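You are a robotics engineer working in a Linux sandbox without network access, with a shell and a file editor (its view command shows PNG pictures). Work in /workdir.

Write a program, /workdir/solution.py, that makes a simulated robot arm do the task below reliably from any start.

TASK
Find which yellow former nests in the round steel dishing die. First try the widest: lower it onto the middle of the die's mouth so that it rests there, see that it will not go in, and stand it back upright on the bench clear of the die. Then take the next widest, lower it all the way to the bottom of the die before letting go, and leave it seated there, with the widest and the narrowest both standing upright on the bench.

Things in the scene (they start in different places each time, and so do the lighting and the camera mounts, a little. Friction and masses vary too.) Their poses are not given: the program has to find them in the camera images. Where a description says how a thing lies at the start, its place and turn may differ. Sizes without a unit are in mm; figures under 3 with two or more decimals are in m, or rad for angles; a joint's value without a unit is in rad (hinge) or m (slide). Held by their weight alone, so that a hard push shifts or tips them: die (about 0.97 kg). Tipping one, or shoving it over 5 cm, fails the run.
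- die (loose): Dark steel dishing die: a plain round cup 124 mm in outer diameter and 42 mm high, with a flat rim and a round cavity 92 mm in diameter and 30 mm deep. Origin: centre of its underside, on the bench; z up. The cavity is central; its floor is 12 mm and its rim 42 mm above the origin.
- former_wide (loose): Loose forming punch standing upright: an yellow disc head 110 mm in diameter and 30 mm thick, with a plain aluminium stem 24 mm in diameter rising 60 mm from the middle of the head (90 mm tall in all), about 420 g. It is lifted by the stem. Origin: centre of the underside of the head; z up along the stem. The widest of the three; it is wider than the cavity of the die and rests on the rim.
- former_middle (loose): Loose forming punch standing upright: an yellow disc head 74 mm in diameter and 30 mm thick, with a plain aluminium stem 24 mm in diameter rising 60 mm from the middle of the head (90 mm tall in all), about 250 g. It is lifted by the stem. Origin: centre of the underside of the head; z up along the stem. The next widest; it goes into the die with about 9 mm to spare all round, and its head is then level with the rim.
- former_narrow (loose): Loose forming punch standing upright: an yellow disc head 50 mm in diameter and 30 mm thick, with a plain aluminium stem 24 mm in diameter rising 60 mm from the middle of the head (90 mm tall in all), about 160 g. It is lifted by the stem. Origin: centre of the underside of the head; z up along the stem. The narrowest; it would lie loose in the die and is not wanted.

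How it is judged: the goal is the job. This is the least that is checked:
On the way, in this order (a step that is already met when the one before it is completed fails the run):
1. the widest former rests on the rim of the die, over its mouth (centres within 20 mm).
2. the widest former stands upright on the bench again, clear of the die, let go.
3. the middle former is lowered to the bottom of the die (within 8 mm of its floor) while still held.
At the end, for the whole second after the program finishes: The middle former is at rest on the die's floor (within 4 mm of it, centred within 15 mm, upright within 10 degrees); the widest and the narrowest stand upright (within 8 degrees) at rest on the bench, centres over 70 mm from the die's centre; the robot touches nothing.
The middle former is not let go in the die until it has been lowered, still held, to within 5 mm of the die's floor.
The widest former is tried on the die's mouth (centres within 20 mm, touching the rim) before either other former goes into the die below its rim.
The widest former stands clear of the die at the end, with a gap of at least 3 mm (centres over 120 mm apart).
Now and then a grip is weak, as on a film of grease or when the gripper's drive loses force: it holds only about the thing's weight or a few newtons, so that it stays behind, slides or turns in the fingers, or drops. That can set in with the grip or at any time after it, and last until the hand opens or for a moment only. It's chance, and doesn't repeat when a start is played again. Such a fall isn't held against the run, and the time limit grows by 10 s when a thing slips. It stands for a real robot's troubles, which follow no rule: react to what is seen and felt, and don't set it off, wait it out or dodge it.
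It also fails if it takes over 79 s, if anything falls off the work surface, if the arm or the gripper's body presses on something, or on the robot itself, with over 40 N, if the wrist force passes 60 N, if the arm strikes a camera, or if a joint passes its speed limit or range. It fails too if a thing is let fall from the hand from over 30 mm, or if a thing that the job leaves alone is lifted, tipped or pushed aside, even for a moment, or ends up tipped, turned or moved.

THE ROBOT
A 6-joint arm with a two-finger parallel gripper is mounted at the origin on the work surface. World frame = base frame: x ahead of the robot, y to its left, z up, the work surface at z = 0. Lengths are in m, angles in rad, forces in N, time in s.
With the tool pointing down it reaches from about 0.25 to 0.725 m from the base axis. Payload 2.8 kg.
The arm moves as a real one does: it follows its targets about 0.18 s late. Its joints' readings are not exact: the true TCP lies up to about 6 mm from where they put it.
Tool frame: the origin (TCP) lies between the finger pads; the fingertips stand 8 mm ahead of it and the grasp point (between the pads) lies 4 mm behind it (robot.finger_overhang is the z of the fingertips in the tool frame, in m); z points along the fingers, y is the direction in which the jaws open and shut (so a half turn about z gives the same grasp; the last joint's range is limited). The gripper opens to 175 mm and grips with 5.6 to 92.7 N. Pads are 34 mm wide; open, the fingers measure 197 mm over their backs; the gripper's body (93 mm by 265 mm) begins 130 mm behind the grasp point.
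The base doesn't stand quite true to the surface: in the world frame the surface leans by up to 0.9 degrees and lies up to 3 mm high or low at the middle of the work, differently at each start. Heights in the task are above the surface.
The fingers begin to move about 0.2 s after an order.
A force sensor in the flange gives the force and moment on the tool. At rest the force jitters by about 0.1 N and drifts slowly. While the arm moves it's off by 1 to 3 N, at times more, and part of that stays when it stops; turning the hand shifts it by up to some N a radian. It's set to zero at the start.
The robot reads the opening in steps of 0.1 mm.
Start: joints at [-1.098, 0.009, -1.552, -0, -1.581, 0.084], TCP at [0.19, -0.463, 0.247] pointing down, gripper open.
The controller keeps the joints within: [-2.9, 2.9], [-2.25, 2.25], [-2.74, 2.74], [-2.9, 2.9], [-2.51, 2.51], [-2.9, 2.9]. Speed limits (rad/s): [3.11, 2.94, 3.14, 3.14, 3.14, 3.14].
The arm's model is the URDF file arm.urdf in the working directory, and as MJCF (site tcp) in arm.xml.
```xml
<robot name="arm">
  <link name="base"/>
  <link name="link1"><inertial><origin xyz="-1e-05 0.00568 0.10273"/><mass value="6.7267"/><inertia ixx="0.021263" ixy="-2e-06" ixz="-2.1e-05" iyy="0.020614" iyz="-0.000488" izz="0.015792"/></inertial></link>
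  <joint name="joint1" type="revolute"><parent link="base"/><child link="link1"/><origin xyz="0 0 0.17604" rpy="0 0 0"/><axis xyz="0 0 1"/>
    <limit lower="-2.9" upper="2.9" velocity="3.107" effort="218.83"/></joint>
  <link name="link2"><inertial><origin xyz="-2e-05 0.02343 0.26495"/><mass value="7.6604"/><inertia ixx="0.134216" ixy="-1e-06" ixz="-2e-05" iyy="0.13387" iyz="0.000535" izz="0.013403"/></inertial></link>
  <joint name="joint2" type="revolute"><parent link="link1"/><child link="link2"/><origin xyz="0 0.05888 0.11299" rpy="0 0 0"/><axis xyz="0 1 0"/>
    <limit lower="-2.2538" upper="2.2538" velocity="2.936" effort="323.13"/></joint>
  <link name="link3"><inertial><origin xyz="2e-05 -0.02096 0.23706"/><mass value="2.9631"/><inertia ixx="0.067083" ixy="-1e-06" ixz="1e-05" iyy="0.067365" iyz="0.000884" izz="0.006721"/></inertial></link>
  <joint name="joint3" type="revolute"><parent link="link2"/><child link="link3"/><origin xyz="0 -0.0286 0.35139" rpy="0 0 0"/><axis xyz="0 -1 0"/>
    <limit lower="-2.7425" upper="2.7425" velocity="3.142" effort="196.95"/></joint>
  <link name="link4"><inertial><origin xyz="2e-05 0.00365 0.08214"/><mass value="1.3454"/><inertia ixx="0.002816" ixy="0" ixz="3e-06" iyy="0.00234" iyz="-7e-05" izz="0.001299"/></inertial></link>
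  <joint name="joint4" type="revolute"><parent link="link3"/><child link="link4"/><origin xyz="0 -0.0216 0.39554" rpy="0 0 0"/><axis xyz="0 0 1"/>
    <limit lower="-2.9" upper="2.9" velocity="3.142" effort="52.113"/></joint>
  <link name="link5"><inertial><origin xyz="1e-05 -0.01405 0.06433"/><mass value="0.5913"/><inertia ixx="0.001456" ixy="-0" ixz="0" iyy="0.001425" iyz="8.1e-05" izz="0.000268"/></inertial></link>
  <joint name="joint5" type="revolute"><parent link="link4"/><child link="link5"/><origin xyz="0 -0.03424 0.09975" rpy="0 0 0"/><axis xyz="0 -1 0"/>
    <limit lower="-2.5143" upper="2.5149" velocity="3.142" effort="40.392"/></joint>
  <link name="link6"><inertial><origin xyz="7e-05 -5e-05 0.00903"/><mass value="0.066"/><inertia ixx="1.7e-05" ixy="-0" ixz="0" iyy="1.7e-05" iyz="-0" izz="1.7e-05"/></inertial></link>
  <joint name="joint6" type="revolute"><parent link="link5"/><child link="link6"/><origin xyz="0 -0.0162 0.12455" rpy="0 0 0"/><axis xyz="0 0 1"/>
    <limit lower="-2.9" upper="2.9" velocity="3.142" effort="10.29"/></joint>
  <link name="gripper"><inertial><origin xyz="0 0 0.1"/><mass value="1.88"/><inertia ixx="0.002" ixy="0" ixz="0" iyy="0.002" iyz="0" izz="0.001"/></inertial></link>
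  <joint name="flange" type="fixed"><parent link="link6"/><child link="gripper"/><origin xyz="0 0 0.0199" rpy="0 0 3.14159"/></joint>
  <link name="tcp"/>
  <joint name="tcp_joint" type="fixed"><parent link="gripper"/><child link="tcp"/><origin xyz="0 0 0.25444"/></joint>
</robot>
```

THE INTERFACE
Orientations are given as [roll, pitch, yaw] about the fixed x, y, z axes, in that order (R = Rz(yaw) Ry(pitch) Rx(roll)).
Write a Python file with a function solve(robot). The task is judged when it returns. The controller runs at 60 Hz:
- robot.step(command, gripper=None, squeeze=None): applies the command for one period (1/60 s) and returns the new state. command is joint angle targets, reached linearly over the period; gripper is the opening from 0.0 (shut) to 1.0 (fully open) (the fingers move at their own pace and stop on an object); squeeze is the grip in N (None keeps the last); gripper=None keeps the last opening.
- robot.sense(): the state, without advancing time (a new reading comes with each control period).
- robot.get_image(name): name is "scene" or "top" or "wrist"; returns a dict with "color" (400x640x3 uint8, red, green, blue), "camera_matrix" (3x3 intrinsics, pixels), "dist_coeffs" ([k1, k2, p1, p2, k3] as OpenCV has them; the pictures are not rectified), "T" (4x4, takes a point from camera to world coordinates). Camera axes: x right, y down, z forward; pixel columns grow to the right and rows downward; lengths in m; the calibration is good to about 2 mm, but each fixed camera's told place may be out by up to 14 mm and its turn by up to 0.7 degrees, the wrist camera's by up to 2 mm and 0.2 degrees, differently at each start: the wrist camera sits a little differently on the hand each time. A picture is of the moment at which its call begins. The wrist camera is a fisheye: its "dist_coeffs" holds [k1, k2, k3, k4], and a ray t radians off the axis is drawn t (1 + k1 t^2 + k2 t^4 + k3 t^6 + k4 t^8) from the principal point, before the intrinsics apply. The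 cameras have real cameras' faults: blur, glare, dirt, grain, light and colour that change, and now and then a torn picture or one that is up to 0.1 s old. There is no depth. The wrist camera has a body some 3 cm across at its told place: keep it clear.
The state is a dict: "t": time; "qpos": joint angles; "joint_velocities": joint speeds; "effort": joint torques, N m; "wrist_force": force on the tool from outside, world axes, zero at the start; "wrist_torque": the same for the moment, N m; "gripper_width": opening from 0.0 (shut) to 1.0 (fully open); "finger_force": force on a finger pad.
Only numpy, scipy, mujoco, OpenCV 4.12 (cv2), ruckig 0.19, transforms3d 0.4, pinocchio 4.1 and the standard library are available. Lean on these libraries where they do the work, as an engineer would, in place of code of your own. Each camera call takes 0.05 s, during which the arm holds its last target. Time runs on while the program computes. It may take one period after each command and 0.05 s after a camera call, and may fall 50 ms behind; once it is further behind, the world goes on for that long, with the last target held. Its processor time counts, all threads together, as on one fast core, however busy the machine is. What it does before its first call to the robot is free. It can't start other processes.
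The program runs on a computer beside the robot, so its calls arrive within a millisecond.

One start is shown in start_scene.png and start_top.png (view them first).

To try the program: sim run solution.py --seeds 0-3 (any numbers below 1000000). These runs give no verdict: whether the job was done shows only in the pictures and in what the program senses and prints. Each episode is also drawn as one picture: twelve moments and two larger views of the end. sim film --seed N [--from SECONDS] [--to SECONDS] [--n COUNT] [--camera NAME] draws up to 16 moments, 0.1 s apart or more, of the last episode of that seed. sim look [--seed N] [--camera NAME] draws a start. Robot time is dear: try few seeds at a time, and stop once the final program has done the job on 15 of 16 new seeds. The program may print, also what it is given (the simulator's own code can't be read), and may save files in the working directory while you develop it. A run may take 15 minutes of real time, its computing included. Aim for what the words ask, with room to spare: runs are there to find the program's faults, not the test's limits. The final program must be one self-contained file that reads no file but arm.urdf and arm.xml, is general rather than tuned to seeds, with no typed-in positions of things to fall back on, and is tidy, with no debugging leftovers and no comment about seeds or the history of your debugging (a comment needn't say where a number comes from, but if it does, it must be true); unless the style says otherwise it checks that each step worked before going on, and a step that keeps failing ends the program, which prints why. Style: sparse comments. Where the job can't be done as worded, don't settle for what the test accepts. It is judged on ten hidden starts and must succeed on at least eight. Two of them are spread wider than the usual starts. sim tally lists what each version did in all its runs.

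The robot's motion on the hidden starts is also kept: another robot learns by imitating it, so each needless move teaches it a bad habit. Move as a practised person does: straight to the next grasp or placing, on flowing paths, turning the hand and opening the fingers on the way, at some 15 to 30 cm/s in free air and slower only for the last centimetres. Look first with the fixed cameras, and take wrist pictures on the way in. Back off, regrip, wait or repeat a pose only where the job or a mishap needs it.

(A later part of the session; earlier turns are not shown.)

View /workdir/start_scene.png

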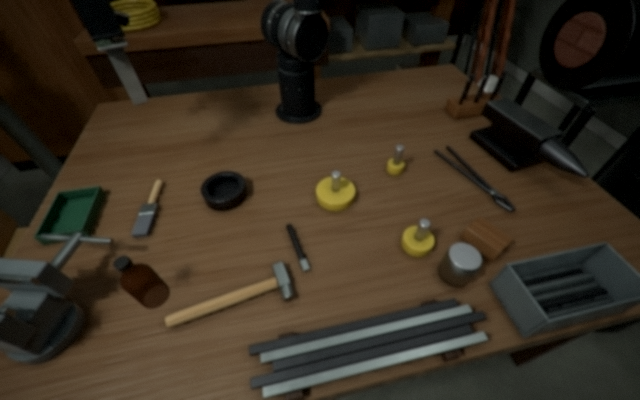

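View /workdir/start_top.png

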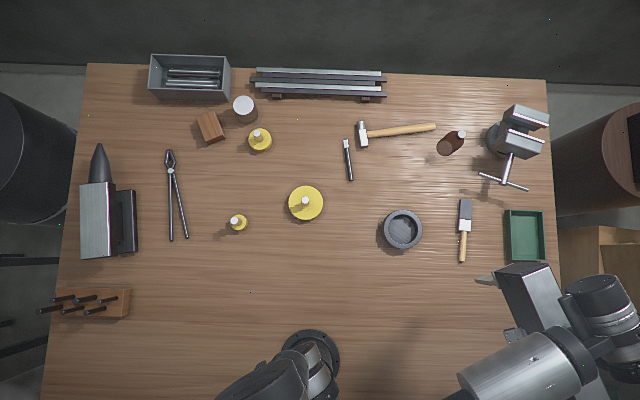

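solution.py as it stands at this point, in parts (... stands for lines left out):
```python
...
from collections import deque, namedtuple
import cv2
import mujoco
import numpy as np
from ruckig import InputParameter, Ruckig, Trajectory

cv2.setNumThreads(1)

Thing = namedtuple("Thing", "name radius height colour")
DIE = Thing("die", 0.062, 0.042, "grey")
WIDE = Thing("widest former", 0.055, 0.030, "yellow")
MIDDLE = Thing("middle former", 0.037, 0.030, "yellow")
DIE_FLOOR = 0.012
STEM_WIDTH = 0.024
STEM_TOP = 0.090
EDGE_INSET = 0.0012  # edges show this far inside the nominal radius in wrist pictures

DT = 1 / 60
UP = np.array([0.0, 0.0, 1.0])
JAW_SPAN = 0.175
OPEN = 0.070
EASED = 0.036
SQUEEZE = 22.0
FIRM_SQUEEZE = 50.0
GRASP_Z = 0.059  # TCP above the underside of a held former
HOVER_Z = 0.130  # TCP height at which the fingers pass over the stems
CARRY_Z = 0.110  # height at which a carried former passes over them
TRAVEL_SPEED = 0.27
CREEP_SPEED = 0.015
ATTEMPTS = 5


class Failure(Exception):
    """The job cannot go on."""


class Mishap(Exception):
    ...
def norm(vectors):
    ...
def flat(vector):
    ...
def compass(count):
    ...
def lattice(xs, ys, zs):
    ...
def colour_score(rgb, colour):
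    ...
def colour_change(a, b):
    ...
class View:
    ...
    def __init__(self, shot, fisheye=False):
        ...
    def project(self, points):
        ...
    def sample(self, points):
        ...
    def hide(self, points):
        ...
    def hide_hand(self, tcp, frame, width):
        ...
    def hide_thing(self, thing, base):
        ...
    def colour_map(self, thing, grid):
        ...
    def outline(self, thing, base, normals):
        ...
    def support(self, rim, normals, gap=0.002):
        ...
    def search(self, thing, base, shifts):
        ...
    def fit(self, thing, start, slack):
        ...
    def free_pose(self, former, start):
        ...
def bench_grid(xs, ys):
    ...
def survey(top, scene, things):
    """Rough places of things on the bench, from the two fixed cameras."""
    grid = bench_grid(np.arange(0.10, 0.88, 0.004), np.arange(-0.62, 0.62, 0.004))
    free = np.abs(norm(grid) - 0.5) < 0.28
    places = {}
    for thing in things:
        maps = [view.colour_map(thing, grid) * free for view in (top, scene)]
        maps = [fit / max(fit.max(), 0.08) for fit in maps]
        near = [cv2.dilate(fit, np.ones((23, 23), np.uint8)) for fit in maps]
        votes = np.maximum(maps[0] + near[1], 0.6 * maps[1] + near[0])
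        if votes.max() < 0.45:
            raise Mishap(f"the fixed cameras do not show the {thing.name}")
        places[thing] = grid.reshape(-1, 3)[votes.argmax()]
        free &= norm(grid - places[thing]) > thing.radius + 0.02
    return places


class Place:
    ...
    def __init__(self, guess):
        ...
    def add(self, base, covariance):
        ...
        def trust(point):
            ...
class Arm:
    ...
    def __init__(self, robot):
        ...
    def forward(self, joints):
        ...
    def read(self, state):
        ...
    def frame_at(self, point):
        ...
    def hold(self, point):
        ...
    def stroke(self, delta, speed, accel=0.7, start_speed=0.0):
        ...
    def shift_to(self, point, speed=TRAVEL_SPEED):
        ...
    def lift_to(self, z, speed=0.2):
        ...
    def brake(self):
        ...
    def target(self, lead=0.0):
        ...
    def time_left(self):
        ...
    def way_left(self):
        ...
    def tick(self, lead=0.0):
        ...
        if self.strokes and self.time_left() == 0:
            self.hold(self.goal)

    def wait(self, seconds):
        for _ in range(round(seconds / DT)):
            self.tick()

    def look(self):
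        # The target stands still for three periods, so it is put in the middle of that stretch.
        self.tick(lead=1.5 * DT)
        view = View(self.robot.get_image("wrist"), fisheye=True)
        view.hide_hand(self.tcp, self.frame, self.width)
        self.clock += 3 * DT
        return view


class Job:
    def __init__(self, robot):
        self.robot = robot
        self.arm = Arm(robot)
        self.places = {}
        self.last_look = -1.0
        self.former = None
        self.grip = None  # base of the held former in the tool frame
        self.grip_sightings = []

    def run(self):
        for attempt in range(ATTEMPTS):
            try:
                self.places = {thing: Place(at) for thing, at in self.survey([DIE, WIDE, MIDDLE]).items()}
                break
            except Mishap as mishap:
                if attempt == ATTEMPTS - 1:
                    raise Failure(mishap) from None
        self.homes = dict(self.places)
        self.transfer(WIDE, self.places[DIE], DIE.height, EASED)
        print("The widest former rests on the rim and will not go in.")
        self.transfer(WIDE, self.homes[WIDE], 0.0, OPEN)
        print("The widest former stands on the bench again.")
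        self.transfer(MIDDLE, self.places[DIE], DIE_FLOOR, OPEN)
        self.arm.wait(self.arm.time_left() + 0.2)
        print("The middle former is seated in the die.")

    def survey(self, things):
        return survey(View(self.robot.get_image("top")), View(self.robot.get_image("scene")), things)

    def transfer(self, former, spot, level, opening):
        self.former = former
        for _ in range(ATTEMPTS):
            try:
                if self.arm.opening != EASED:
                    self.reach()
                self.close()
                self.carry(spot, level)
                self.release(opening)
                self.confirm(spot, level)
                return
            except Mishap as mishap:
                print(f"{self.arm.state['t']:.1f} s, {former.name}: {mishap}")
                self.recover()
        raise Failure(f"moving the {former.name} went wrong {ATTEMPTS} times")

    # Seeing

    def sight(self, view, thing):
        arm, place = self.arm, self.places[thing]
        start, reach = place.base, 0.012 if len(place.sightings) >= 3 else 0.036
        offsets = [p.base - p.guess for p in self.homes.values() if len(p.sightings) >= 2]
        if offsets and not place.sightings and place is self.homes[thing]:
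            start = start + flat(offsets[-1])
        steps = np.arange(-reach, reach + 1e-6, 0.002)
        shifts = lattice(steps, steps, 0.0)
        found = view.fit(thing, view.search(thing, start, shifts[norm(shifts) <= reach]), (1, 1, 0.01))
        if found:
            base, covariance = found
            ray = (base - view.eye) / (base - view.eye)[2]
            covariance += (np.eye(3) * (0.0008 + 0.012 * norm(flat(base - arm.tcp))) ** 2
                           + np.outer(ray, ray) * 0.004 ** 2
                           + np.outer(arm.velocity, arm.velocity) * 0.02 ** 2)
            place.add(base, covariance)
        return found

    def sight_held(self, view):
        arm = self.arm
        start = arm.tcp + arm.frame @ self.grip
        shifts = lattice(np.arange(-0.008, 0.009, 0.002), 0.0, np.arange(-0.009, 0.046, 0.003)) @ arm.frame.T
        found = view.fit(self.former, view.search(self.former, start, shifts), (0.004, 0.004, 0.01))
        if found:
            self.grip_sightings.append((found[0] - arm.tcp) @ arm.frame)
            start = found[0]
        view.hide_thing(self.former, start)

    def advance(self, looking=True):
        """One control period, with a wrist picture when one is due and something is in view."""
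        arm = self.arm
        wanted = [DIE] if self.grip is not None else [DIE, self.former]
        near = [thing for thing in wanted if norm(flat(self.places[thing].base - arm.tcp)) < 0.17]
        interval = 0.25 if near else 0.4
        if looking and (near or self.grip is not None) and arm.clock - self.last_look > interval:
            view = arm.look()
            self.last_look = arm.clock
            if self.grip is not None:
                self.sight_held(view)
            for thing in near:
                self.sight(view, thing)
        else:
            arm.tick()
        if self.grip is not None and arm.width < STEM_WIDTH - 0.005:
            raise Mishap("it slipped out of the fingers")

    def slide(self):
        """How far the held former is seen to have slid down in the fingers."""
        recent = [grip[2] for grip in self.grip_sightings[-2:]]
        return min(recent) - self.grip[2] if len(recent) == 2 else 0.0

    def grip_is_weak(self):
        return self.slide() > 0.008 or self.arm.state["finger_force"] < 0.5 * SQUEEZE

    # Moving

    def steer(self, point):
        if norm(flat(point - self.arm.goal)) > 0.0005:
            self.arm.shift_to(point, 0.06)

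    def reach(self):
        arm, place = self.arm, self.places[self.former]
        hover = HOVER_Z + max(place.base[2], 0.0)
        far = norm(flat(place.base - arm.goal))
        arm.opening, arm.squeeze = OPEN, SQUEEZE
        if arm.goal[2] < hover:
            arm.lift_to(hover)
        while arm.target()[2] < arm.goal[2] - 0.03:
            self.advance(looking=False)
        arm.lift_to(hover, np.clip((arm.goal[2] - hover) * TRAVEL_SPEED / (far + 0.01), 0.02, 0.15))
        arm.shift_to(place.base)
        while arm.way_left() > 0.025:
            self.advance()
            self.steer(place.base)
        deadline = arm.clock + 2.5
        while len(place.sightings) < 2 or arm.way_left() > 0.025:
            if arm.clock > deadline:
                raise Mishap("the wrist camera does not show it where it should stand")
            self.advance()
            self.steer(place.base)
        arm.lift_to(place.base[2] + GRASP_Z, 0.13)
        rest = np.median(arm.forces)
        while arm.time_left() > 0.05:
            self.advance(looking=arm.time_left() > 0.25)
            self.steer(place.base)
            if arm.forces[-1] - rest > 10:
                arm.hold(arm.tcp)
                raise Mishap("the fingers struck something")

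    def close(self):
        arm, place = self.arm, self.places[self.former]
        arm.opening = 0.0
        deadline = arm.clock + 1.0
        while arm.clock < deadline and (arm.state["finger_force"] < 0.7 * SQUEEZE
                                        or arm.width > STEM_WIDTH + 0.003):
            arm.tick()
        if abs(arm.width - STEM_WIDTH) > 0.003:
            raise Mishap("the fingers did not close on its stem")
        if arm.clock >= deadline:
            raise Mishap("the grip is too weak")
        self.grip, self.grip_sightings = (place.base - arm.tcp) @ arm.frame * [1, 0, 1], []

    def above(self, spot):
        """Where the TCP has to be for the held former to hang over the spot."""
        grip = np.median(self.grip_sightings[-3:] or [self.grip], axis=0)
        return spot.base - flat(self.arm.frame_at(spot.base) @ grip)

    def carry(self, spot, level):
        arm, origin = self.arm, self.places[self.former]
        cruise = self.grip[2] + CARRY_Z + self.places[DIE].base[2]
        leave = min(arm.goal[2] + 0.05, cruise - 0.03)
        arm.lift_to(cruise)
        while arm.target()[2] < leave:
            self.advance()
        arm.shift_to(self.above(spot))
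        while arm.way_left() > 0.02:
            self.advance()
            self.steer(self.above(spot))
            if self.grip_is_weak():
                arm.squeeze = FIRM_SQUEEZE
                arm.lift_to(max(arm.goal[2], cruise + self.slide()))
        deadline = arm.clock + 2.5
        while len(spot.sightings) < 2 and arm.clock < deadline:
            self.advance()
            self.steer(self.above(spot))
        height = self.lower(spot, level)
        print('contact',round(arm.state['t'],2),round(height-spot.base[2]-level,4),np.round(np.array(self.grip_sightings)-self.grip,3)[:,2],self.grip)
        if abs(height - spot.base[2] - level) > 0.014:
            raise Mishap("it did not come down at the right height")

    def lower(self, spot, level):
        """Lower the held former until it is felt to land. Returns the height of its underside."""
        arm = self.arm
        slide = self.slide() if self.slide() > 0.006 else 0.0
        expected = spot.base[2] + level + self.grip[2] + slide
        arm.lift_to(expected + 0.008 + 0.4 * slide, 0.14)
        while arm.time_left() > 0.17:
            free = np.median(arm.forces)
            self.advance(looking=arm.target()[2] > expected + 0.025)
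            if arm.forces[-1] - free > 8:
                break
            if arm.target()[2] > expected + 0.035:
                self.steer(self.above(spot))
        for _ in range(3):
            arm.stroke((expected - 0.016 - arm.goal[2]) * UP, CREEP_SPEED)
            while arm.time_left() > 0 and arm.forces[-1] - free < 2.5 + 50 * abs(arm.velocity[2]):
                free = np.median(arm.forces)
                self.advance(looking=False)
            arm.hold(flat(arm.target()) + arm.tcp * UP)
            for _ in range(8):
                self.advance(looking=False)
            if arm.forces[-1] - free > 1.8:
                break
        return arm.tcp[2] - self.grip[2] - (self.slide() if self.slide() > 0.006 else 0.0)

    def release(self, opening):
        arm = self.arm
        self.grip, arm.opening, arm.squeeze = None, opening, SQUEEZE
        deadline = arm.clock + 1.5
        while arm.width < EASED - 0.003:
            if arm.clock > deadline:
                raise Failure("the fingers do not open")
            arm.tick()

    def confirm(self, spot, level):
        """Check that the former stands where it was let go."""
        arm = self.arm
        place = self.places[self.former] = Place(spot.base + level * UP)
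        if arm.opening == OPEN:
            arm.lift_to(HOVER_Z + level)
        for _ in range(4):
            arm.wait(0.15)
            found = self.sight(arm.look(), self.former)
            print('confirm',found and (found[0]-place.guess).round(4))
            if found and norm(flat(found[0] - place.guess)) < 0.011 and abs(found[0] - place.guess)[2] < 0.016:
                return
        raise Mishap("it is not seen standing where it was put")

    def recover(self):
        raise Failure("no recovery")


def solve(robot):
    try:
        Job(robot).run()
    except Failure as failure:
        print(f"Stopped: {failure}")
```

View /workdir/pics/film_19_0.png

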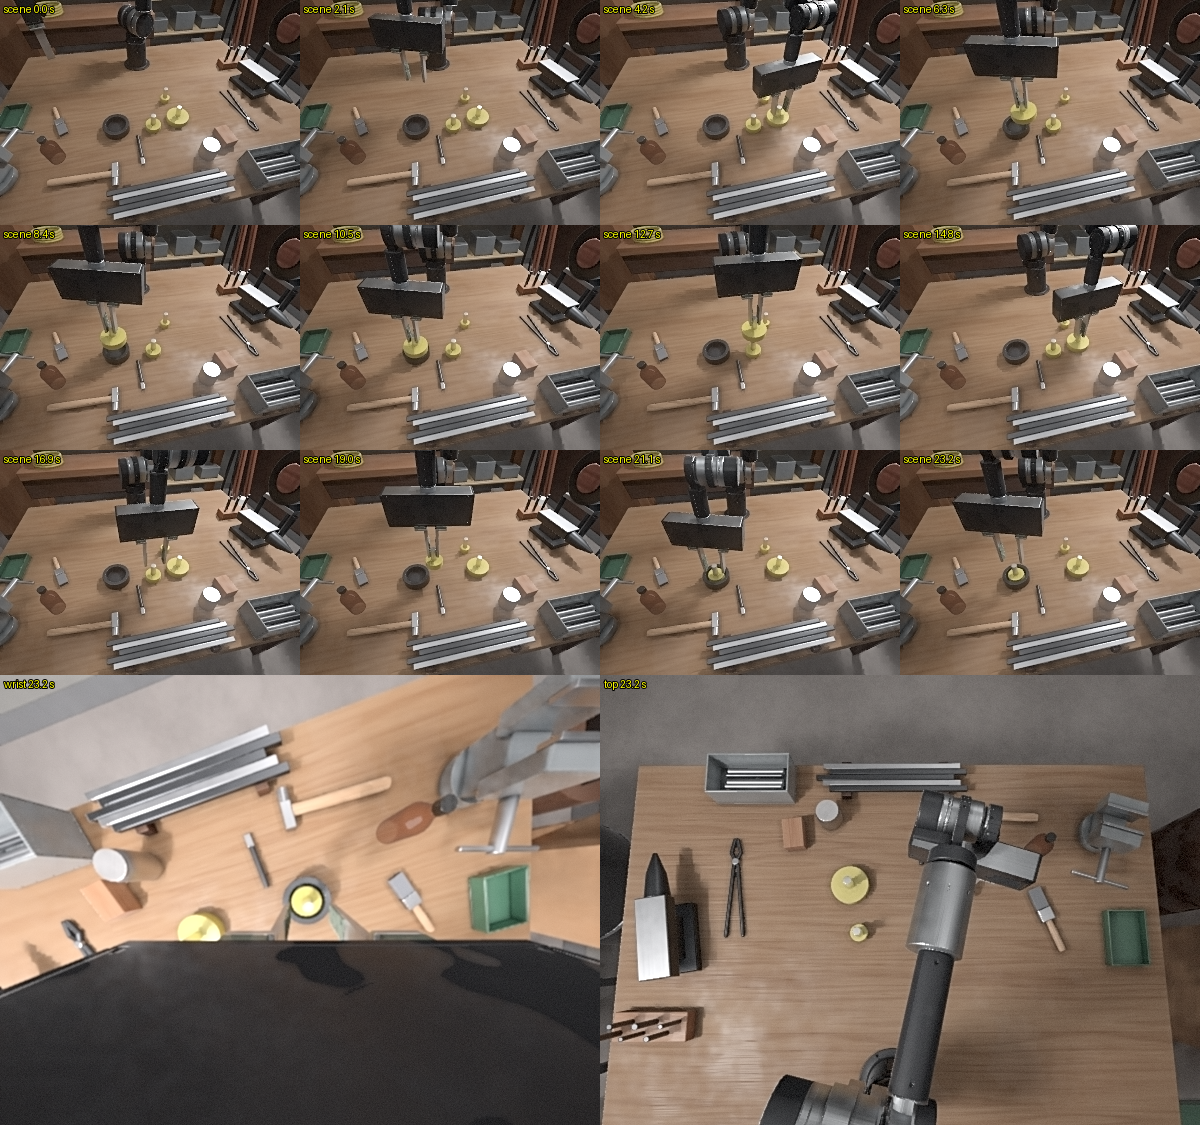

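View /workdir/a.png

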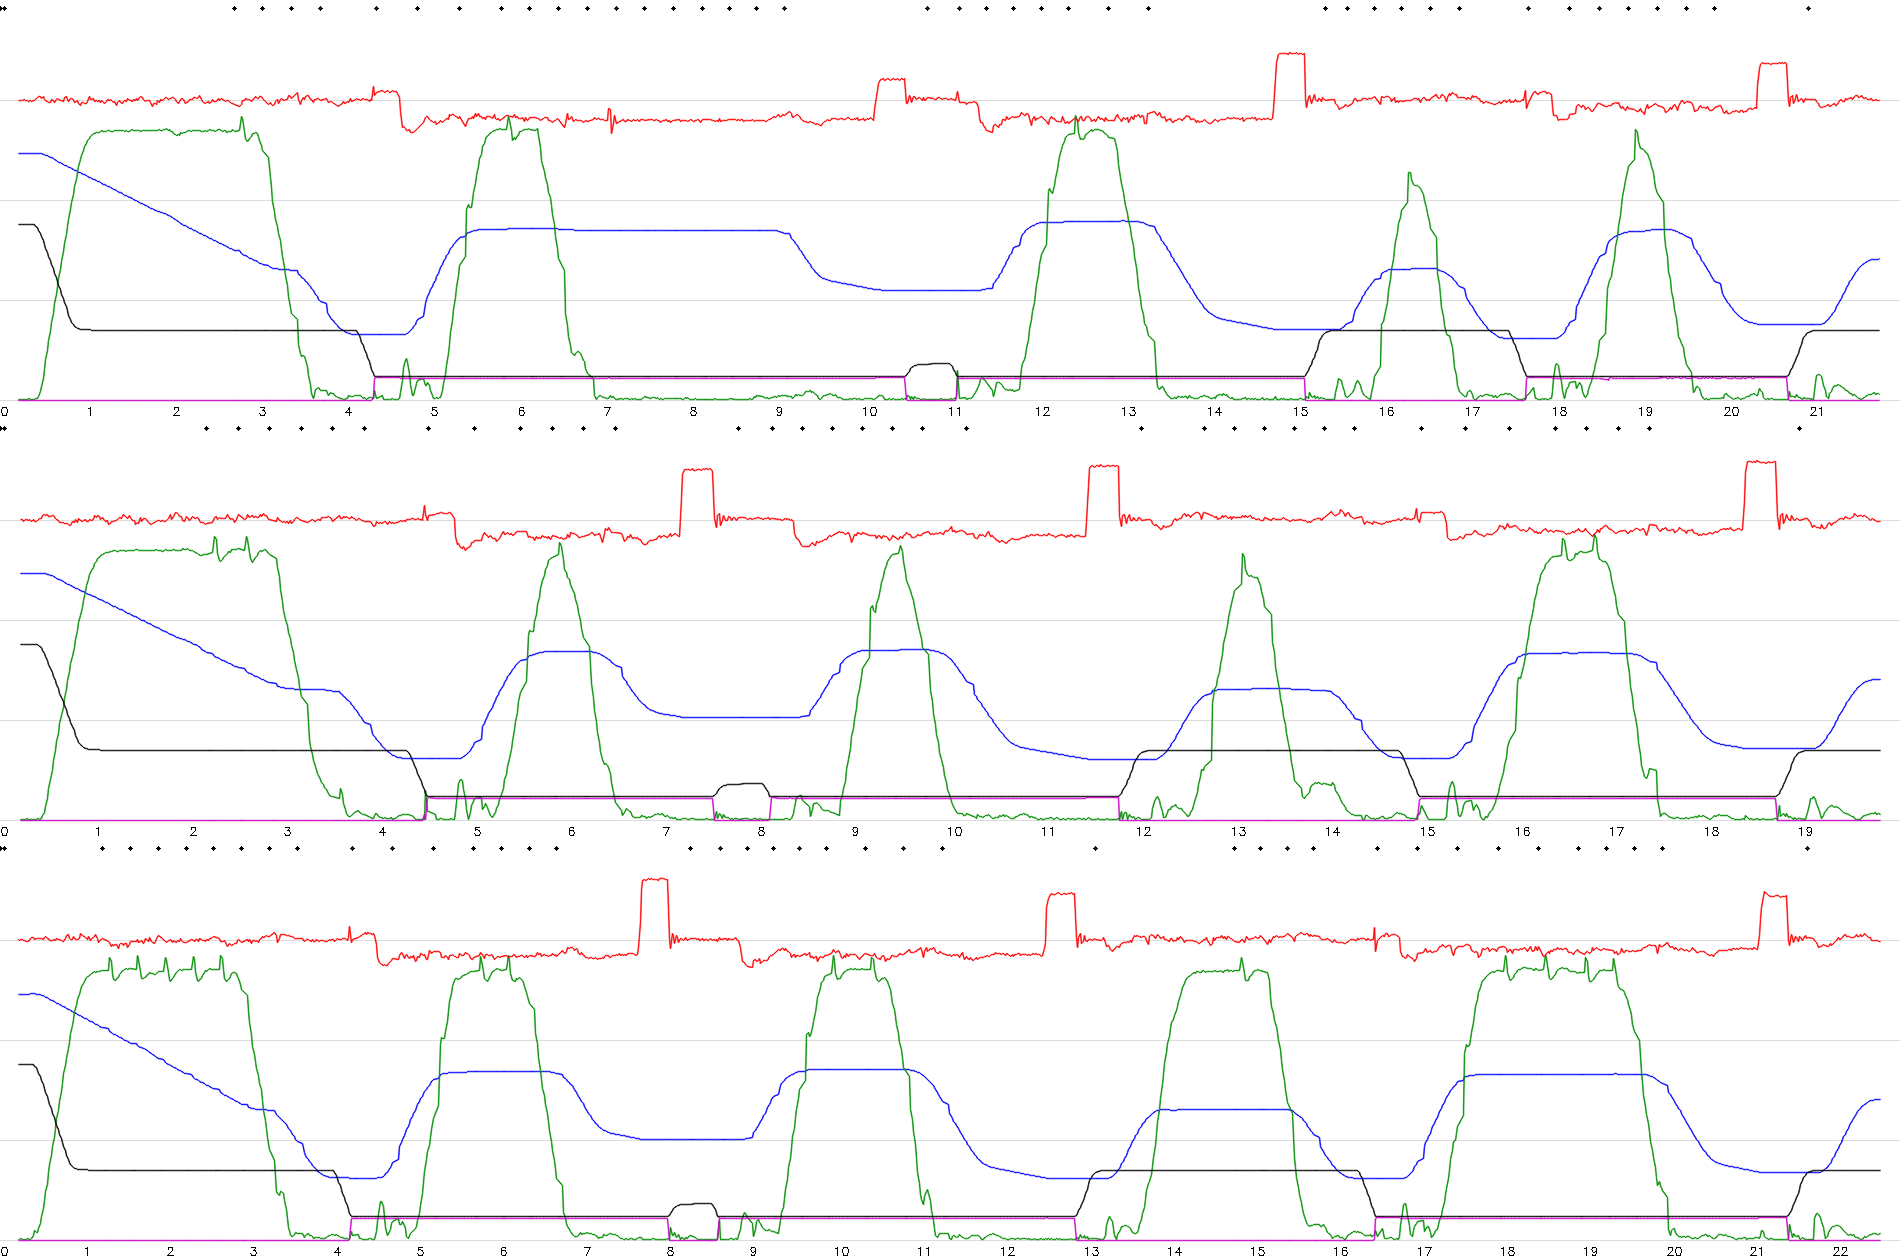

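```bash
cd /workdir; python - <<'E'
s=open('solution.py').read()
s=s.replace('''DIE_FLOOR = 0.012''','''NARROW = Thing("narrowest former", 0.025, 0.030, "yellow")
DIE_FLOOR = 0.012''').replace("CARRY_Z = 0.110","CARRY_Z = 0.113").replace("ATTEMPTS = 5","ATTEMPTS = 6")
s=s.replace('''        if votes.max() < 0.45:
            raise Mishap(f"the fixed cameras do not show the {thing.name}")
        places[thing] = grid.reshape(-1, 3)[votes.argmax()]
        free &= norm(grid - places[thing]) > thing.radius + 0.02
''','''        if votes.max() > 0.45:
            places[thing] = grid.reshape(-1, 3)[votes.argmax()]
            free &= norm(grid - places[thing]) > thing.radius + 0.02
''').replace('"""Rough places of things on the bench, from the two fixed cameras."""','"""Rough places of those of the things that the two fixed cameras show."""')
s=s[:s.index('class Job:')]+'''class Job:
    def __init__(self, robot):
        self.robot = robot
        self.arm = Arm(robot)
        self.homes, self.places = {}, {}
        self.last_look = -1.0
        self.former = None
        self.leaning = False
        self.grip = None  # base of the held former in the tool frame, as it was taken
        self.grip_sightings = []

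    def run(self):
        for _ in range(ATTEMPTS):
            found = self.survey([DIE, WIDE, MIDDLE, NARROW])
            if {DIE, WIDE, MIDDLE} <= found.keys():
                break
        else:
            raise Failure("the fixed cameras do not show the die and both formers")
        self.homes = {thing: Place(guess) for thing, guess in found.items()}
        self.places = dict(self.homes)

        self.transfer(WIDE, self.places[DIE], DIE.height, EASED)
        print("The widest former rests on the rim and will not go in.")
        home = self.homes[WIDE].base
        away = flat(home - self.places[DIE].base)
        self.transfer(WIDE, Place(home + away * max(0.0, 0.135 / norm(away) - 1)), 0.0, OPEN)
        print("The widest former stands on the bench again.")
        self.transfer(MIDDLE, self.places[DIE], DIE_FLOOR, OPEN)
        self.arm.finish()
        print("The middle former is seated in the die.")

    def transfer(self, former, spot, level, opening):
        self.former = former
        for attempt in range(ATTEMPTS):
            try:
                if attempt:
                    self.recover()
                self.pick_up()
                self.carry(spot, level, may_return=True)
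                self.set_down(spot, level, opening)
                return
            except Mishap as mishap:
                print(f"{self.arm.state['t']:.1f} s, {former.name}: {mishap}.")
                self.arm.brake()
        raise Failure(f"moving the {former.name} went wrong {ATTEMPTS} times")

    # Seeing

    def survey(self, things):
        return survey(View(self.robot.get_image("top")), View(self.robot.get_image("scene")), things)

    def sight(self, view, thing):
        arm, place = self.arm, self.places[thing]
        reach = 0.016 if len(place.sightings) >= 4 else 0.038
        steps = np.arange(-reach, reach + 1e-6, 0.002)
        shifts = lattice(steps, steps, 0.0)
        found = view.fit(thing, view.search(thing, place.base, shifts[norm(shifts) <= reach]), (1, 1, 0.01))
        if found is None:
            return None
        base, covariance = found
        ray = (base - view.eye) / (base - view.eye)[2]
        place.add(base, covariance
                  + np.eye(3) * (0.0008 + 0.015 * norm(flat(base - arm.tcp))) ** 2
                  + np.outer(ray, ray) * 0.004 ** 2
                  + np.outer(arm.velocity, arm.velocity) * 0.02 ** 2)
        # The fixed cameras are out by much the same for everything on the bench.
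        if place is self.homes[thing] and len(place.sightings) >= 2:
            for other in self.homes.values():
                if not other.sightings:
                    other.base = other.guess + flat(place.base - place.guess)
        return base

    def sight_held(self, view):
        arm = self.arm
        base = arm.tcp + arm.frame @ self.grip
        shifts = lattice(np.arange(-0.008, 0.009, 0.002), 0.0, np.arange(-0.006, 0.043, 0.003))
        start = view.search(self.former, base, shifts @ arm.frame.T)
        found = view.fit(self.former, start, (0.004, 0.004, 0.01))
        if found and found[0][2] < base[2] + 0.01:
            base = found[0]
            self.grip_sightings.append((base - arm.tcp) @ arm.frame)
        view.hide_thing(self.former, base)

    def slide(self):
        """How far the held former is seen to have slid down in the fingers."""
        slides = [0.0, 0.0] + [grip[2] - self.grip[2] for grip in self.grip_sightings]
        return slides[-1] if slides[-1] > 0.013 or min(slides[-2:]) > 0.006 else 0.0

    def advance(self, looking=True):
        """One control period, with a wrist picture when one is due and there is something to see."""
        arm, holding = self.arm, self.grip is not None
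        ranges = {DIE: 0.15 if len(self.places[DIE].sightings) >= 2 else 0.32}
        if not holding:
            ranges[self.former] = 0.17
        near = [thing for thing in ranges if norm(flat(self.places[thing].base - arm.tcp)) < ranges[thing]]
        due = arm.clock - self.last_look > (0.25 if near else 0.35)
        if looking and due and (near or holding) and not self.leaning:
            view = arm.look()
            self.last_look = arm.clock
            if holding:
                self.sight_held(view)
            for thing in near:
                self.sight(view, thing)
        else:
            arm.tick()
        if holding and arm.width < STEM_WIDTH - 0.005:
            self.grip = None
            raise Mishap("it slipped out of the fingers")

    # Handling

    def steer(self, point):
        error = norm(flat(point - self.arm.goal))
        if error > 0.0005:
            self.arm.shift_to(point, max(0.05, 4 * error))

    def reach(self):
        arm, place = self.arm, self.places[self.former]
        hover = HOVER_Z + max(place.base[2], 0.0)
        far = norm(flat(place.base - arm.goal))
        arm.opening = OPEN
        arm.lift_to(max(hover, arm.goal[2]))
        while arm.target()[2] < hover - 0.03:
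            self.advance(looking=False)
        arm.lift_to(hover, np.clip((arm.goal[2] - hover) * TRAVEL_SPEED / (far + 0.01), 0.02, 0.15))
        arm.shift_to(place.base)
        deadline = arm.clock + arm.time_left() + 2.0
        while arm.way_left() > 0.025 or (len(place.sightings) < 2 and not self.leaning):
            if arm.clock > deadline:
                raise Mishap("the wrist camera does not show it where it should stand")
            self.advance()
            self.steer(place.base)
        arm.lift_to(place.base[2] + GRASP_Z, 0.13)
        free = np.median(arm.forces)
        while arm.time_left() > 0.05:
            self.advance(looking=arm.time_left() > 0.25)
            self.steer(place.base)
            if arm.forces[-1] - free > 10:
                arm.hold(arm.tcp)
                raise Mishap("the fingers struck something")

    def pick_up(self):
        arm = self.arm
        if arm.opening != EASED:
            self.reach()
        arm.opening = 0.0
        for _ in range(round(0.8 / DT)):
            arm.tick()
            gripped = arm.state["finger_force"] > 0.7 * SQUEEZE
            if gripped and arm.width < STEM_WIDTH + 0.003:
                break
        if abs(arm.width - STEM_WIDTH) > 0.003:
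            raise Mishap("the fingers did not close on its stem")
        if not gripped:
            raise Mishap("the fingers close too weakly")
        self.grip = (self.places[self.former].base - arm.tcp) @ arm.frame * [1, 0, 1]
        self.grip_sightings = []

    def above(self, spot):
        """Where the TCP has to be for the held former to hang over the spot."""
        grip = np.median([self.grip] + self.grip_sightings[-4:], axis=0)
        return spot.base - flat(self.arm.frame_at(spot.base) @ grip)

    def carry(self, spot, level, may_return=False):
        arm = self.arm
        far = norm(flat(self.above(spot) - arm.goal))
        cruise = self.grip[2] + (CARRY_Z if far > 0.012 else spot.base[2] + level + 0.025)
        leave = min(arm.goal[2] + 0.05, cruise - 0.02)
        arm.lift_to(max(arm.goal[2], cruise + self.slide()))
        while arm.target()[2] < leave:
            self.advance()
        arm.shift_to(self.above(spot))
        while arm.way_left() > 0.02:
            self.advance()
            self.steer(self.above(spot))
            if self.slide() or arm.state["finger_force"] < 0.5 * SQUEEZE:
                arm.squeeze = FIRM_SQUEEZE
                if may_return and far - arm.way_left() < min(0.08, far / 4) and self.slide() > 0.01:
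                    raise Mishap("it is sliding in the fingers")
                arm.lift_to(max(arm.goal[2], cruise + self.slide()))
        deadline = arm.clock + 1.5
        while level == DIE_FLOOR and len(spot.sightings) < 3 and arm.clock < deadline:
            self.advance()
            self.steer(self.above(spot))

    def lower(self, spot, level):
        """Lower the held former until it is felt to land."""
        arm = self.arm
        landing = spot.base[2] + level + self.grip[2] + self.slide()
        arm.lift_to(landing + (0.03 if self.leaning else 0.008 + 0.3 * self.slide()), 0.14)
        free = np.median(arm.forces)
        while arm.time_left() > 0.17 and arm.forces[-1] - free < 7:
            free = np.median(arm.forces)
            self.advance(looking=arm.target()[2] > landing + 0.025)
            if arm.target()[2] > landing + 0.035:
                self.steer(self.above(spot))
        deepest = spot.base[2] + level + self.grip[2] - 0.028
        while arm.target()[2] > deepest + 0.001:
            arm.lift_to(deepest, CREEP_SPEED)
            while arm.time_left() > 0 and arm.forces[-1] - free < 2.5 + 40 * abs(arm.velocity[2]):
                free = np.median(arm.forces)
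                self.advance(looking=False)
            arm.hold(flat(arm.target()) + arm.tcp * UP)
            for _ in range(8):
                self.advance(looking=False)
            if arm.forces[-1] - free > 1.8:
                return
        raise Mishap("it was not felt to land")

    def set_down(self, spot, level, opening):
        arm = self.arm
        self.lower(spot, level)
        excess = arm.tcp[2] - self.grip[2] - spot.base[2] - level
        print('contact',round(arm.state['t'],2),round(excess,4),[round(1e3*(g-self.grip)[2]) for g in self.grip_sightings])
        if not self.leaning and excess - self.slide() > 0.015:
            for _ in range(2):
                self.sight_held(arm.look())
            if excess - self.slide() > 0.015:
                del spot.sightings[:]
                raise Mishap("it landed too high")
        self.release(opening)
        self.places[self.former] = Place(spot.base + level * UP)
        if opening == OPEN:
            arm.lift_to(HOVER_Z + level)
        if not self.leaning:
            self.confirm()

    def release(self, opening):
        arm = self.arm
        self.grip, arm.opening, arm.squeeze = None, opening, SQUEEZE
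        deadline = arm.clock + 2.0
        while arm.width < EASED - 0.003:
            if arm.clock > deadline:
                raise Failure("the fingers do not open")
            arm.tick()

    def confirm(self):
        """Check that the former stands where it was let go."""
        for _ in range(5):
            self.arm.wait(0.15)
            base = self.sight(self.arm.look(), self.former)
            print('confirm',base is not None and (base-self.places[self.former].guess).round(4))
            if base is not None:
                error = base - self.places[self.former].guess
                if norm(flat(error)) < 0.012 and abs(error[2]) < 0.016:
                    return
        self.arm.opening = OPEN
        raise Mishap("it is not seen standing where it was put")

    # Recovering

    def recover(self):
        """Get the former standing upright at a known place, out of the grip."""
        arm = self.arm
        if self.grip is not None:
            self.stand_at(self.homes[self.former] if self.leaning else self.places[self.former])
        elif abs(arm.width - STEM_WIDTH) < 0.003 and not self.leaning:
            self.release(EASED)
            return
        else:
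            self.find_again()
        for _ in range(2):
            if self.leaning and self.former not in self.lost():
                pass

    def stand_at(self, spot):
        self.carry(spot, 0.0)
        self.set_down(spot, 0.0, OPEN if self.leaning else EASED)

    def find_again(self):
        arm, former = self.arm, self.former
        self.release(OPEN)
        arm.lift_to(max(arm.goal[2], HOVER_Z + 0.03))
        previous = None
        for attempt in range(10):
            arm.finish()
            pose = self.loose_pose(arm.look())
            if pose is None:
                guess = self.survey([former]).get(former) if attempt % 2 else None
                if guess is not None:
                    arm.shift_to(guess)
                continue
            base, axis = pose
            stem = base + axis * (GRASP_Z + 0.006)
            self.leaning = axis[2] < np.cos(0.13)
            if self.leaning and norm(flat(stem - arm.goal)) > 0.04:
                arm.shift_to(stem)
            elif previous is not None and norm(flat(stem - previous)) < 0.006:
                self.places[former] = Place(stem - GRASP_Z * UP if self.leaning else base)
                return
            previous = stem
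        raise Failure(f"the {former.name} is lost, or lies on its side")

    def loose_pose(self, view):
        """Base and axis of the former, wherever it has fallen near the hand, or None."""
        former, tcp = self.former, self.arm.tcp
        for other in self.places.keys() - {former, DIE}:
            view.hide_thing(other, self.places[other].base)
        steps = np.arange(-0.24, 0.24, 0.004)
        grid = bench_grid(tcp[0] + steps, tcp[1] + steps)
        shifts = lattice(steps[35:-34], steps[35:-34], 0.0)
        starts = (grid.reshape(-1, 3)[view.colour_map(former, grid).argmax()],
                  view.search(former, flat(tcp), shifts))
        base, axis, score = max((view.free_pose(former, start) for start in starts), key=lambda pose: pose[2])
        print('pose',base.round(3),axis.round(2),round(score,2))
        return (base, axis) if score > 0.5 and axis[2] > np.cos(0.75) else None


def solve(robot):
    try:
        Job(robot).run()
    except Failure as failure:
        print(f"Stopped: {failure}.")
'''
s=s.replace('''        if self.grip is not None:
            self.stand_at(self.homes[self.former] if self.leaning else self.places[self.former])
        elif abs(arm.width - STEM_WIDTH) < 0.003 and not self.leaning:
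            self.release(EASED)
            return
        else:
            self.find_again()
        for _ in range(2):
            if self.leaning and self.former not in self.lost():
                pass

    def stand_at(self, spot):
        self.carry(spot, 0.0)
        self.set_down(spot, 0.0, OPEN if self.leaning else EASED)
''','''        if self.grip is None and not self.leaning and abs(arm.width - STEM_WIDTH) < 0.003:
            self.release(EASED)
            return
        if self.grip is None:
            self.find_again()
            if not self.leaning:
                return
            self.pick_up()
        spot = self.homes[self.former] if self.leaning else self.places[self.former]
        self.carry(spot, 0.0)
        self.set_down(spot, 0.0, OPEN if self.leaning else EASED)
        if self.leaning:
            self.find_again()
            if self.leaning:
                raise Mishap("it does not stand upright")
''').replace('''    def look(self):''','''    def finish(self):
        self.wait(self.time_left() + 0.2)

    def look(self):''')
open('solution.py','w').write(s)
E
echo '{"drop":"(j.former.name[0]==\"w\" and j.arm.tcp[2]>.15 and np.linalg.norm(a.velocity[:2])>.2)"}' > cfg.json; sim run dev.py --seeds 4-5
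echo '{"drop":"(j.former.name[0]==\"m\" and dd<.11)"}' > cfg.json; sim run dev.py --seeds 6-7
```

```text
seed 4: ran (27.57 s, 2.64 s of it while the program computed)
  peaks (forces smoothed over 0.04 s; joint_speed as a share of its limit): {'wrist_N': 6.05, 'joint_speed': 0.21}
  printed:
    ** forced drop at 4.8833 [ 0.545 -0.093  0.173]
    5.3 s, widest former: it slipped out of the fingers.
    pose [ 0.557 -0.293  0.052] [-0.06 -0.24  0.97] 0.62
    pose [ 0.557 -0.299  0.054] [-0.09  0.1   0.99] 0.62
    pose [ 0.558 -0.297  0.053] [-0.11 -0.04  0.99] 0.64
    pose [ 0.558 -0.296  0.053] [-0.13 -0.04  0.99] 0.62
    9.0 s, widest former: the fingers did not close on its stem.
    pose [ 0.556 -0.295  0.048] [-0.08 -0.23  0.97] 0.62
    pose [ 0.557 -0.299  0.051] [-0.09  0.05  0.99] 0.62
    pose [ 0.556 -0.294  0.05 ] [-0.07 -0.25  0.97] 0.63
    pose [ 0.557 -0.302  0.053] [-0.09  0.3   0.95] 0.59
    pose [ 0.557 -0.298  0.049] [-0.13 -0.01  0.99] 0.62
    pose [ 0.557 -0.294  0.05 ] [-0.08 -0.25  0.96] 0.63
    pose [ 0.556 -0.301  0.052] [-0.01  0.19  0.98] 0.63
    pose [ 0.557 -0.299  0.051] [-0.09  0.08  0.99] 0.62
    pose [ 0.557 -0.297  0.049] [-0.12 -0.02  0.99] 0.62
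    15.6 s, widest former: the fingers did not close on its stem.
    pose [ 0.556 -0.294  0.048] [-0.06 -0.26  0.96] 0.6
    pose [ 0.557 -0.295  0.048] [-0.07 -0.24  0.97] 0.63
    19.1 s, widest former: the fingers did not close on its stem.
    pose [ 0.556 -0.301  0.048] [-0.04  0.13  0.99] 0.63
    pose [ 0.557 -0.301  0.05 ] [-0.05  0.13  0.99] 0.63
    22.7 s, widest former: the fingers did not close on its stem.
    pose [ 0.556 -0.3    0.008] [-0.09  0.32  0.94] 0.55
    pose [ 0.556 -0.303  0.01 ] [-0.08  0.36  0.93] 0.53
    26.2 s, widest former: the fingers did not close on its stem.
    Stopped: moving the widest former went wrong 6 times
    die [ 0.54  -0.292  0.   ] [ 0.5471 -0.2961 -0.0009] 6
    widest former [ 0.536 -0.056  0.   ] [ 0.5427 -0.0566  0.0044] 4
    middle former [0.416 0.4   0.   ] [0.4231 0.3959 0.    ] 0
    narrowest former [0.556 0.084 0.   ] [0.5631 0.0799 0.    ] 0
    data/r1799224785621.pkl
seed 5: ran (30.98 s, 0.73 s of it while the program computed)
  peaks (forces smoothed over 0.04 s; joint_speed as a share of its limit): {'wrist_N': 9.89, 'joint_speed': 0.25}
  printed:
    ** forced drop at 5.7417 [0.631 0.045 0.173]
    6.2 s, widest former: it slipped out of the fingers.
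    pose [ 0.606 -0.166  0.048] [ 0.09 -0.46  0.88] 0.65
    pose [ 0.59  -0.048  0.001] [ 0.11 -0.14  0.98] 0.72
    pose [ 0.59  -0.05   0.006] [-0.03  0.13  0.99] 0.8
    pose [ 0.59  -0.05   0.008] [-0.01  0.11  0.99] 0.8
    11.4 s, widest former: it is sliding in the fingers.
    contact 13.88 0.0057 [25, 15, 1, 1]
    confirm [ 0.0025 -0.0043  0.0011]
    contact 17.23 0.0041 [0, 1, 1, 1, 1]
    confirm [-0.0016  0.0014 -0.0012]
    The widest former rests on the rim and will not go in.
    contact 21.72 -0.0011 [0, 0, 1, 1, 1, 1, 1]
    confirm [-0.      0.0002 -0.0022]
    The widest former stands on the bench again.
    contact 28.28 0.0007 [0, -1, 3, -5, -4, -3, 1]
    confirm [-0.0005  0.0003 -0.0009]
    The middle former is seated in the die.
    die [ 0.596 -0.176  0.   ] [ 0.5994 -0.1713 -0.0041] 21
    widest former [0.636 0.076 0.   ] [6.349e-01 8.150e-02 6.000e-04] 4
    middle former [0.476 0.036 0.   ] [ 4.744e-01  4.090e-02 -1.000e-04] 4
    narrowest former [0.392 0.332 0.   ] [0.3954 0.3367 0.    ] 0
    data/r1799224795308.pkl
seed 4 drawn, picture: /workdir/pics/film_21_4.png
seed 5 drawn, picture: /workdir/pics/film_21_5.png
2 run
seed 6: ran (46.53 s, 2.77 s of it while the program computed)
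  peaks (forces smoothed over 0.04 s; joint_speed as a share of its limit): {'wrist_N': 12.13, 'joint_speed': 0.56}
  printed:
    contact 7.44 0.0051 [1, 1, 2, 2, 1, 0, -1]
    confirm [ 0.0008 -0.001   0.0035]
    The widest former rests on the rim and will not go in.
    contact 12.12 0.0019 [-3, -2, -3, -3, -3, 2, 4, 4, 4]
    confirm [ 0.0009  0.0005 -0.001 ]
    The widest former stands on the bench again.
    ** forced drop at 19.275 [ 0.435 -0.215  0.182]
    19.7 s, middle former: it slipped out of the fingers.
    pose [ 0.413 -0.322  0.022] [0.02 0.17 0.98] 0.53
    pose [ 0.422 -0.319  0.06 ] [-0.02 -0.17  0.99] 0.54
    pose [ 0.408 -0.32   0.013] [0.08 0.19 0.98] 0.57
    pose [ 0.41  -0.317  0.018] [0.09 0.14 0.99] 0.51
    23.9 s, middle former: the fingers did not close on its stem.
    pose [ 0.439 -0.324  0.048] [-0.16  0.    0.99] 0.5
    pose [ 0.439 -0.321  0.056] [-0.1  0.   1. ] 0.51
    pose [ 0.437 -0.32   0.052] [-0.07 -0.01  1.  ] 0.55
    28.6 s, middle former: the wrist camera does not show it where it should stand.
    pose [ 0.438 -0.314  0.042] [-0.11 -0.11  0.99] 0.5
    pose [ 0.434 -0.313  0.027] [-0.08 -0.34  0.94] 0.49
    pose [ 0.439 -0.321  0.06 ] [-0.04 -0.02  1.  ] 0.55
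    32.9 s, middle former: the fingers did not close on its stem.
    pose [ 0.437 -0.313  0.04 ] [-0.09 -0.16  0.98] 0.52
    pose [ 0.432 -0.304  0.023] [-0.06 -0.43  0.9 ] 0.5
    pose [ 0.69  -0.193  0.001] [0.14 0.75 0.65] 0.3
    pose [0.845 0.144 0.059] [-0.27 -0.1   0.96] 0.5
    pose [0.767 0.245 0.005] [-0.17  0.18  0.97] 0.52
    pose [0.765 0.224 0.012] [0.37 0.16 0.92] 0.5
    pose [0.776 0.226 0.016] [-0.36  0.34  0.87] 0.55
    pose [0.777 0.228 0.016] [-0.42  0.18  0.89] 0.5
    pose [0.765 0.228 0.018] [0.38 0.08 0.92] 0.51
    pose [0.775 0.226 0.017] [-0.29  0.43  0.86] 0.57
    Stopped: the middle former is lost, or lies on its side
    die [ 0.416 -0.336  0.   ] [ 0.4339 -0.3179  0.0014] 24
    widest former [0.564 0.008 0.   ] [0.5613 0.0143 0.0043] 4
    middle former [0.544 0.38  0.   ] [0.5453 0.3808 0.0064] 4
    narrowest former [0.444 0.076 0.   ] [0.4619 0.0941 0.    ] 0
    data/r1799224862019.pkl
seed 7: ran (30.1 s, 1.87 s of it while the program computed)
  peaks (forces smoothed over 0.04 s; joint_speed as a share of its limit): {'wrist_N': 16.4, 'joint_speed': 0.32}
  printed:
    contact 8.87 0.0023 [0, 0, 1, 1, 1, 1, 1, 0, 1]
    confirm [-0.0004  0.0003  0.0016]
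    The widest former rests on the rim and will not go in.
    contact 14.28 -0.0014 [-1, -1, 0, -1, -1, 0, 0, 0, 0, -1]
    confirm [ 0.0006 -0.0004 -0.0016]
    The widest former stands on the bench again.
    ** forced drop at 19.2833 [ 0.555 -0.038  0.173]
    19.8 s, middle former: it slipped out of the fingers.
    pose [ 0.563 -0.149  0.048] [-0.07 -0.05  1.  ] 0.61
    pose [ 0.566 -0.151  0.043] [-0.28 -0.01  0.96] 0.62
    pose [ 0.568 -0.151  0.044] [-0.31  0.01  0.95] 0.63
    23.7 s, middle former: the fingers did not close on its stem.
    pose [ 0.537 -0.14   0.02 ] [-0.04  0.04  1.  ] 0.6
    pose [ 0.535 -0.135  0.012] [-0.08 -0.2   0.98] 0.61
    pose [ 0.566 -0.14   0.057] [-0.1  -0.41  0.9 ] 0.67
    pose [ 0.565 -0.152  0.032] [-0.35  0.01  0.94] 0.63
    pose [ 0.568 -0.153  0.051] [-0.13 -0.02  0.99] 0.62
    pose [ 0.568 -0.139  0.047] [-0.16 -0.44  0.88] 0.6
    pose [ 0.534 -0.135  0.007] [-0.08 -0.19  0.98] 0.62
    pose [ 0.566 -0.14   0.056] [-0.09 -0.16  0.98] 0.62
    pose [ 0.534 -0.134  0.009] [-0.06 -0.3   0.95] 0.6
    pose [ 0.568 -0.142  0.061] [-0.12 -0.36  0.92] 0.61
    Stopped: the middle former is lost, or lies on its side
    die [ 0.568 -0.156  0.   ] [ 0.5592 -0.1472 -0.0009] 9
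    widest former [0.36 0.32 0.  ] [0.3568 0.3219 0.0047] 4
    middle former [0.56  0.212 0.   ] [0.5512 0.213  0.004 ] 4
    narrowest former [0.568 0.044 0.   ] [0.5592 0.0528 0.    ] 0
    data/r1799224838032.pkl
seed 6 drawn, picture: /workdir/pics/film_23_6.png
seed 7 drawn, picture: /workdir/pics/film_23_7.png
2 run
```

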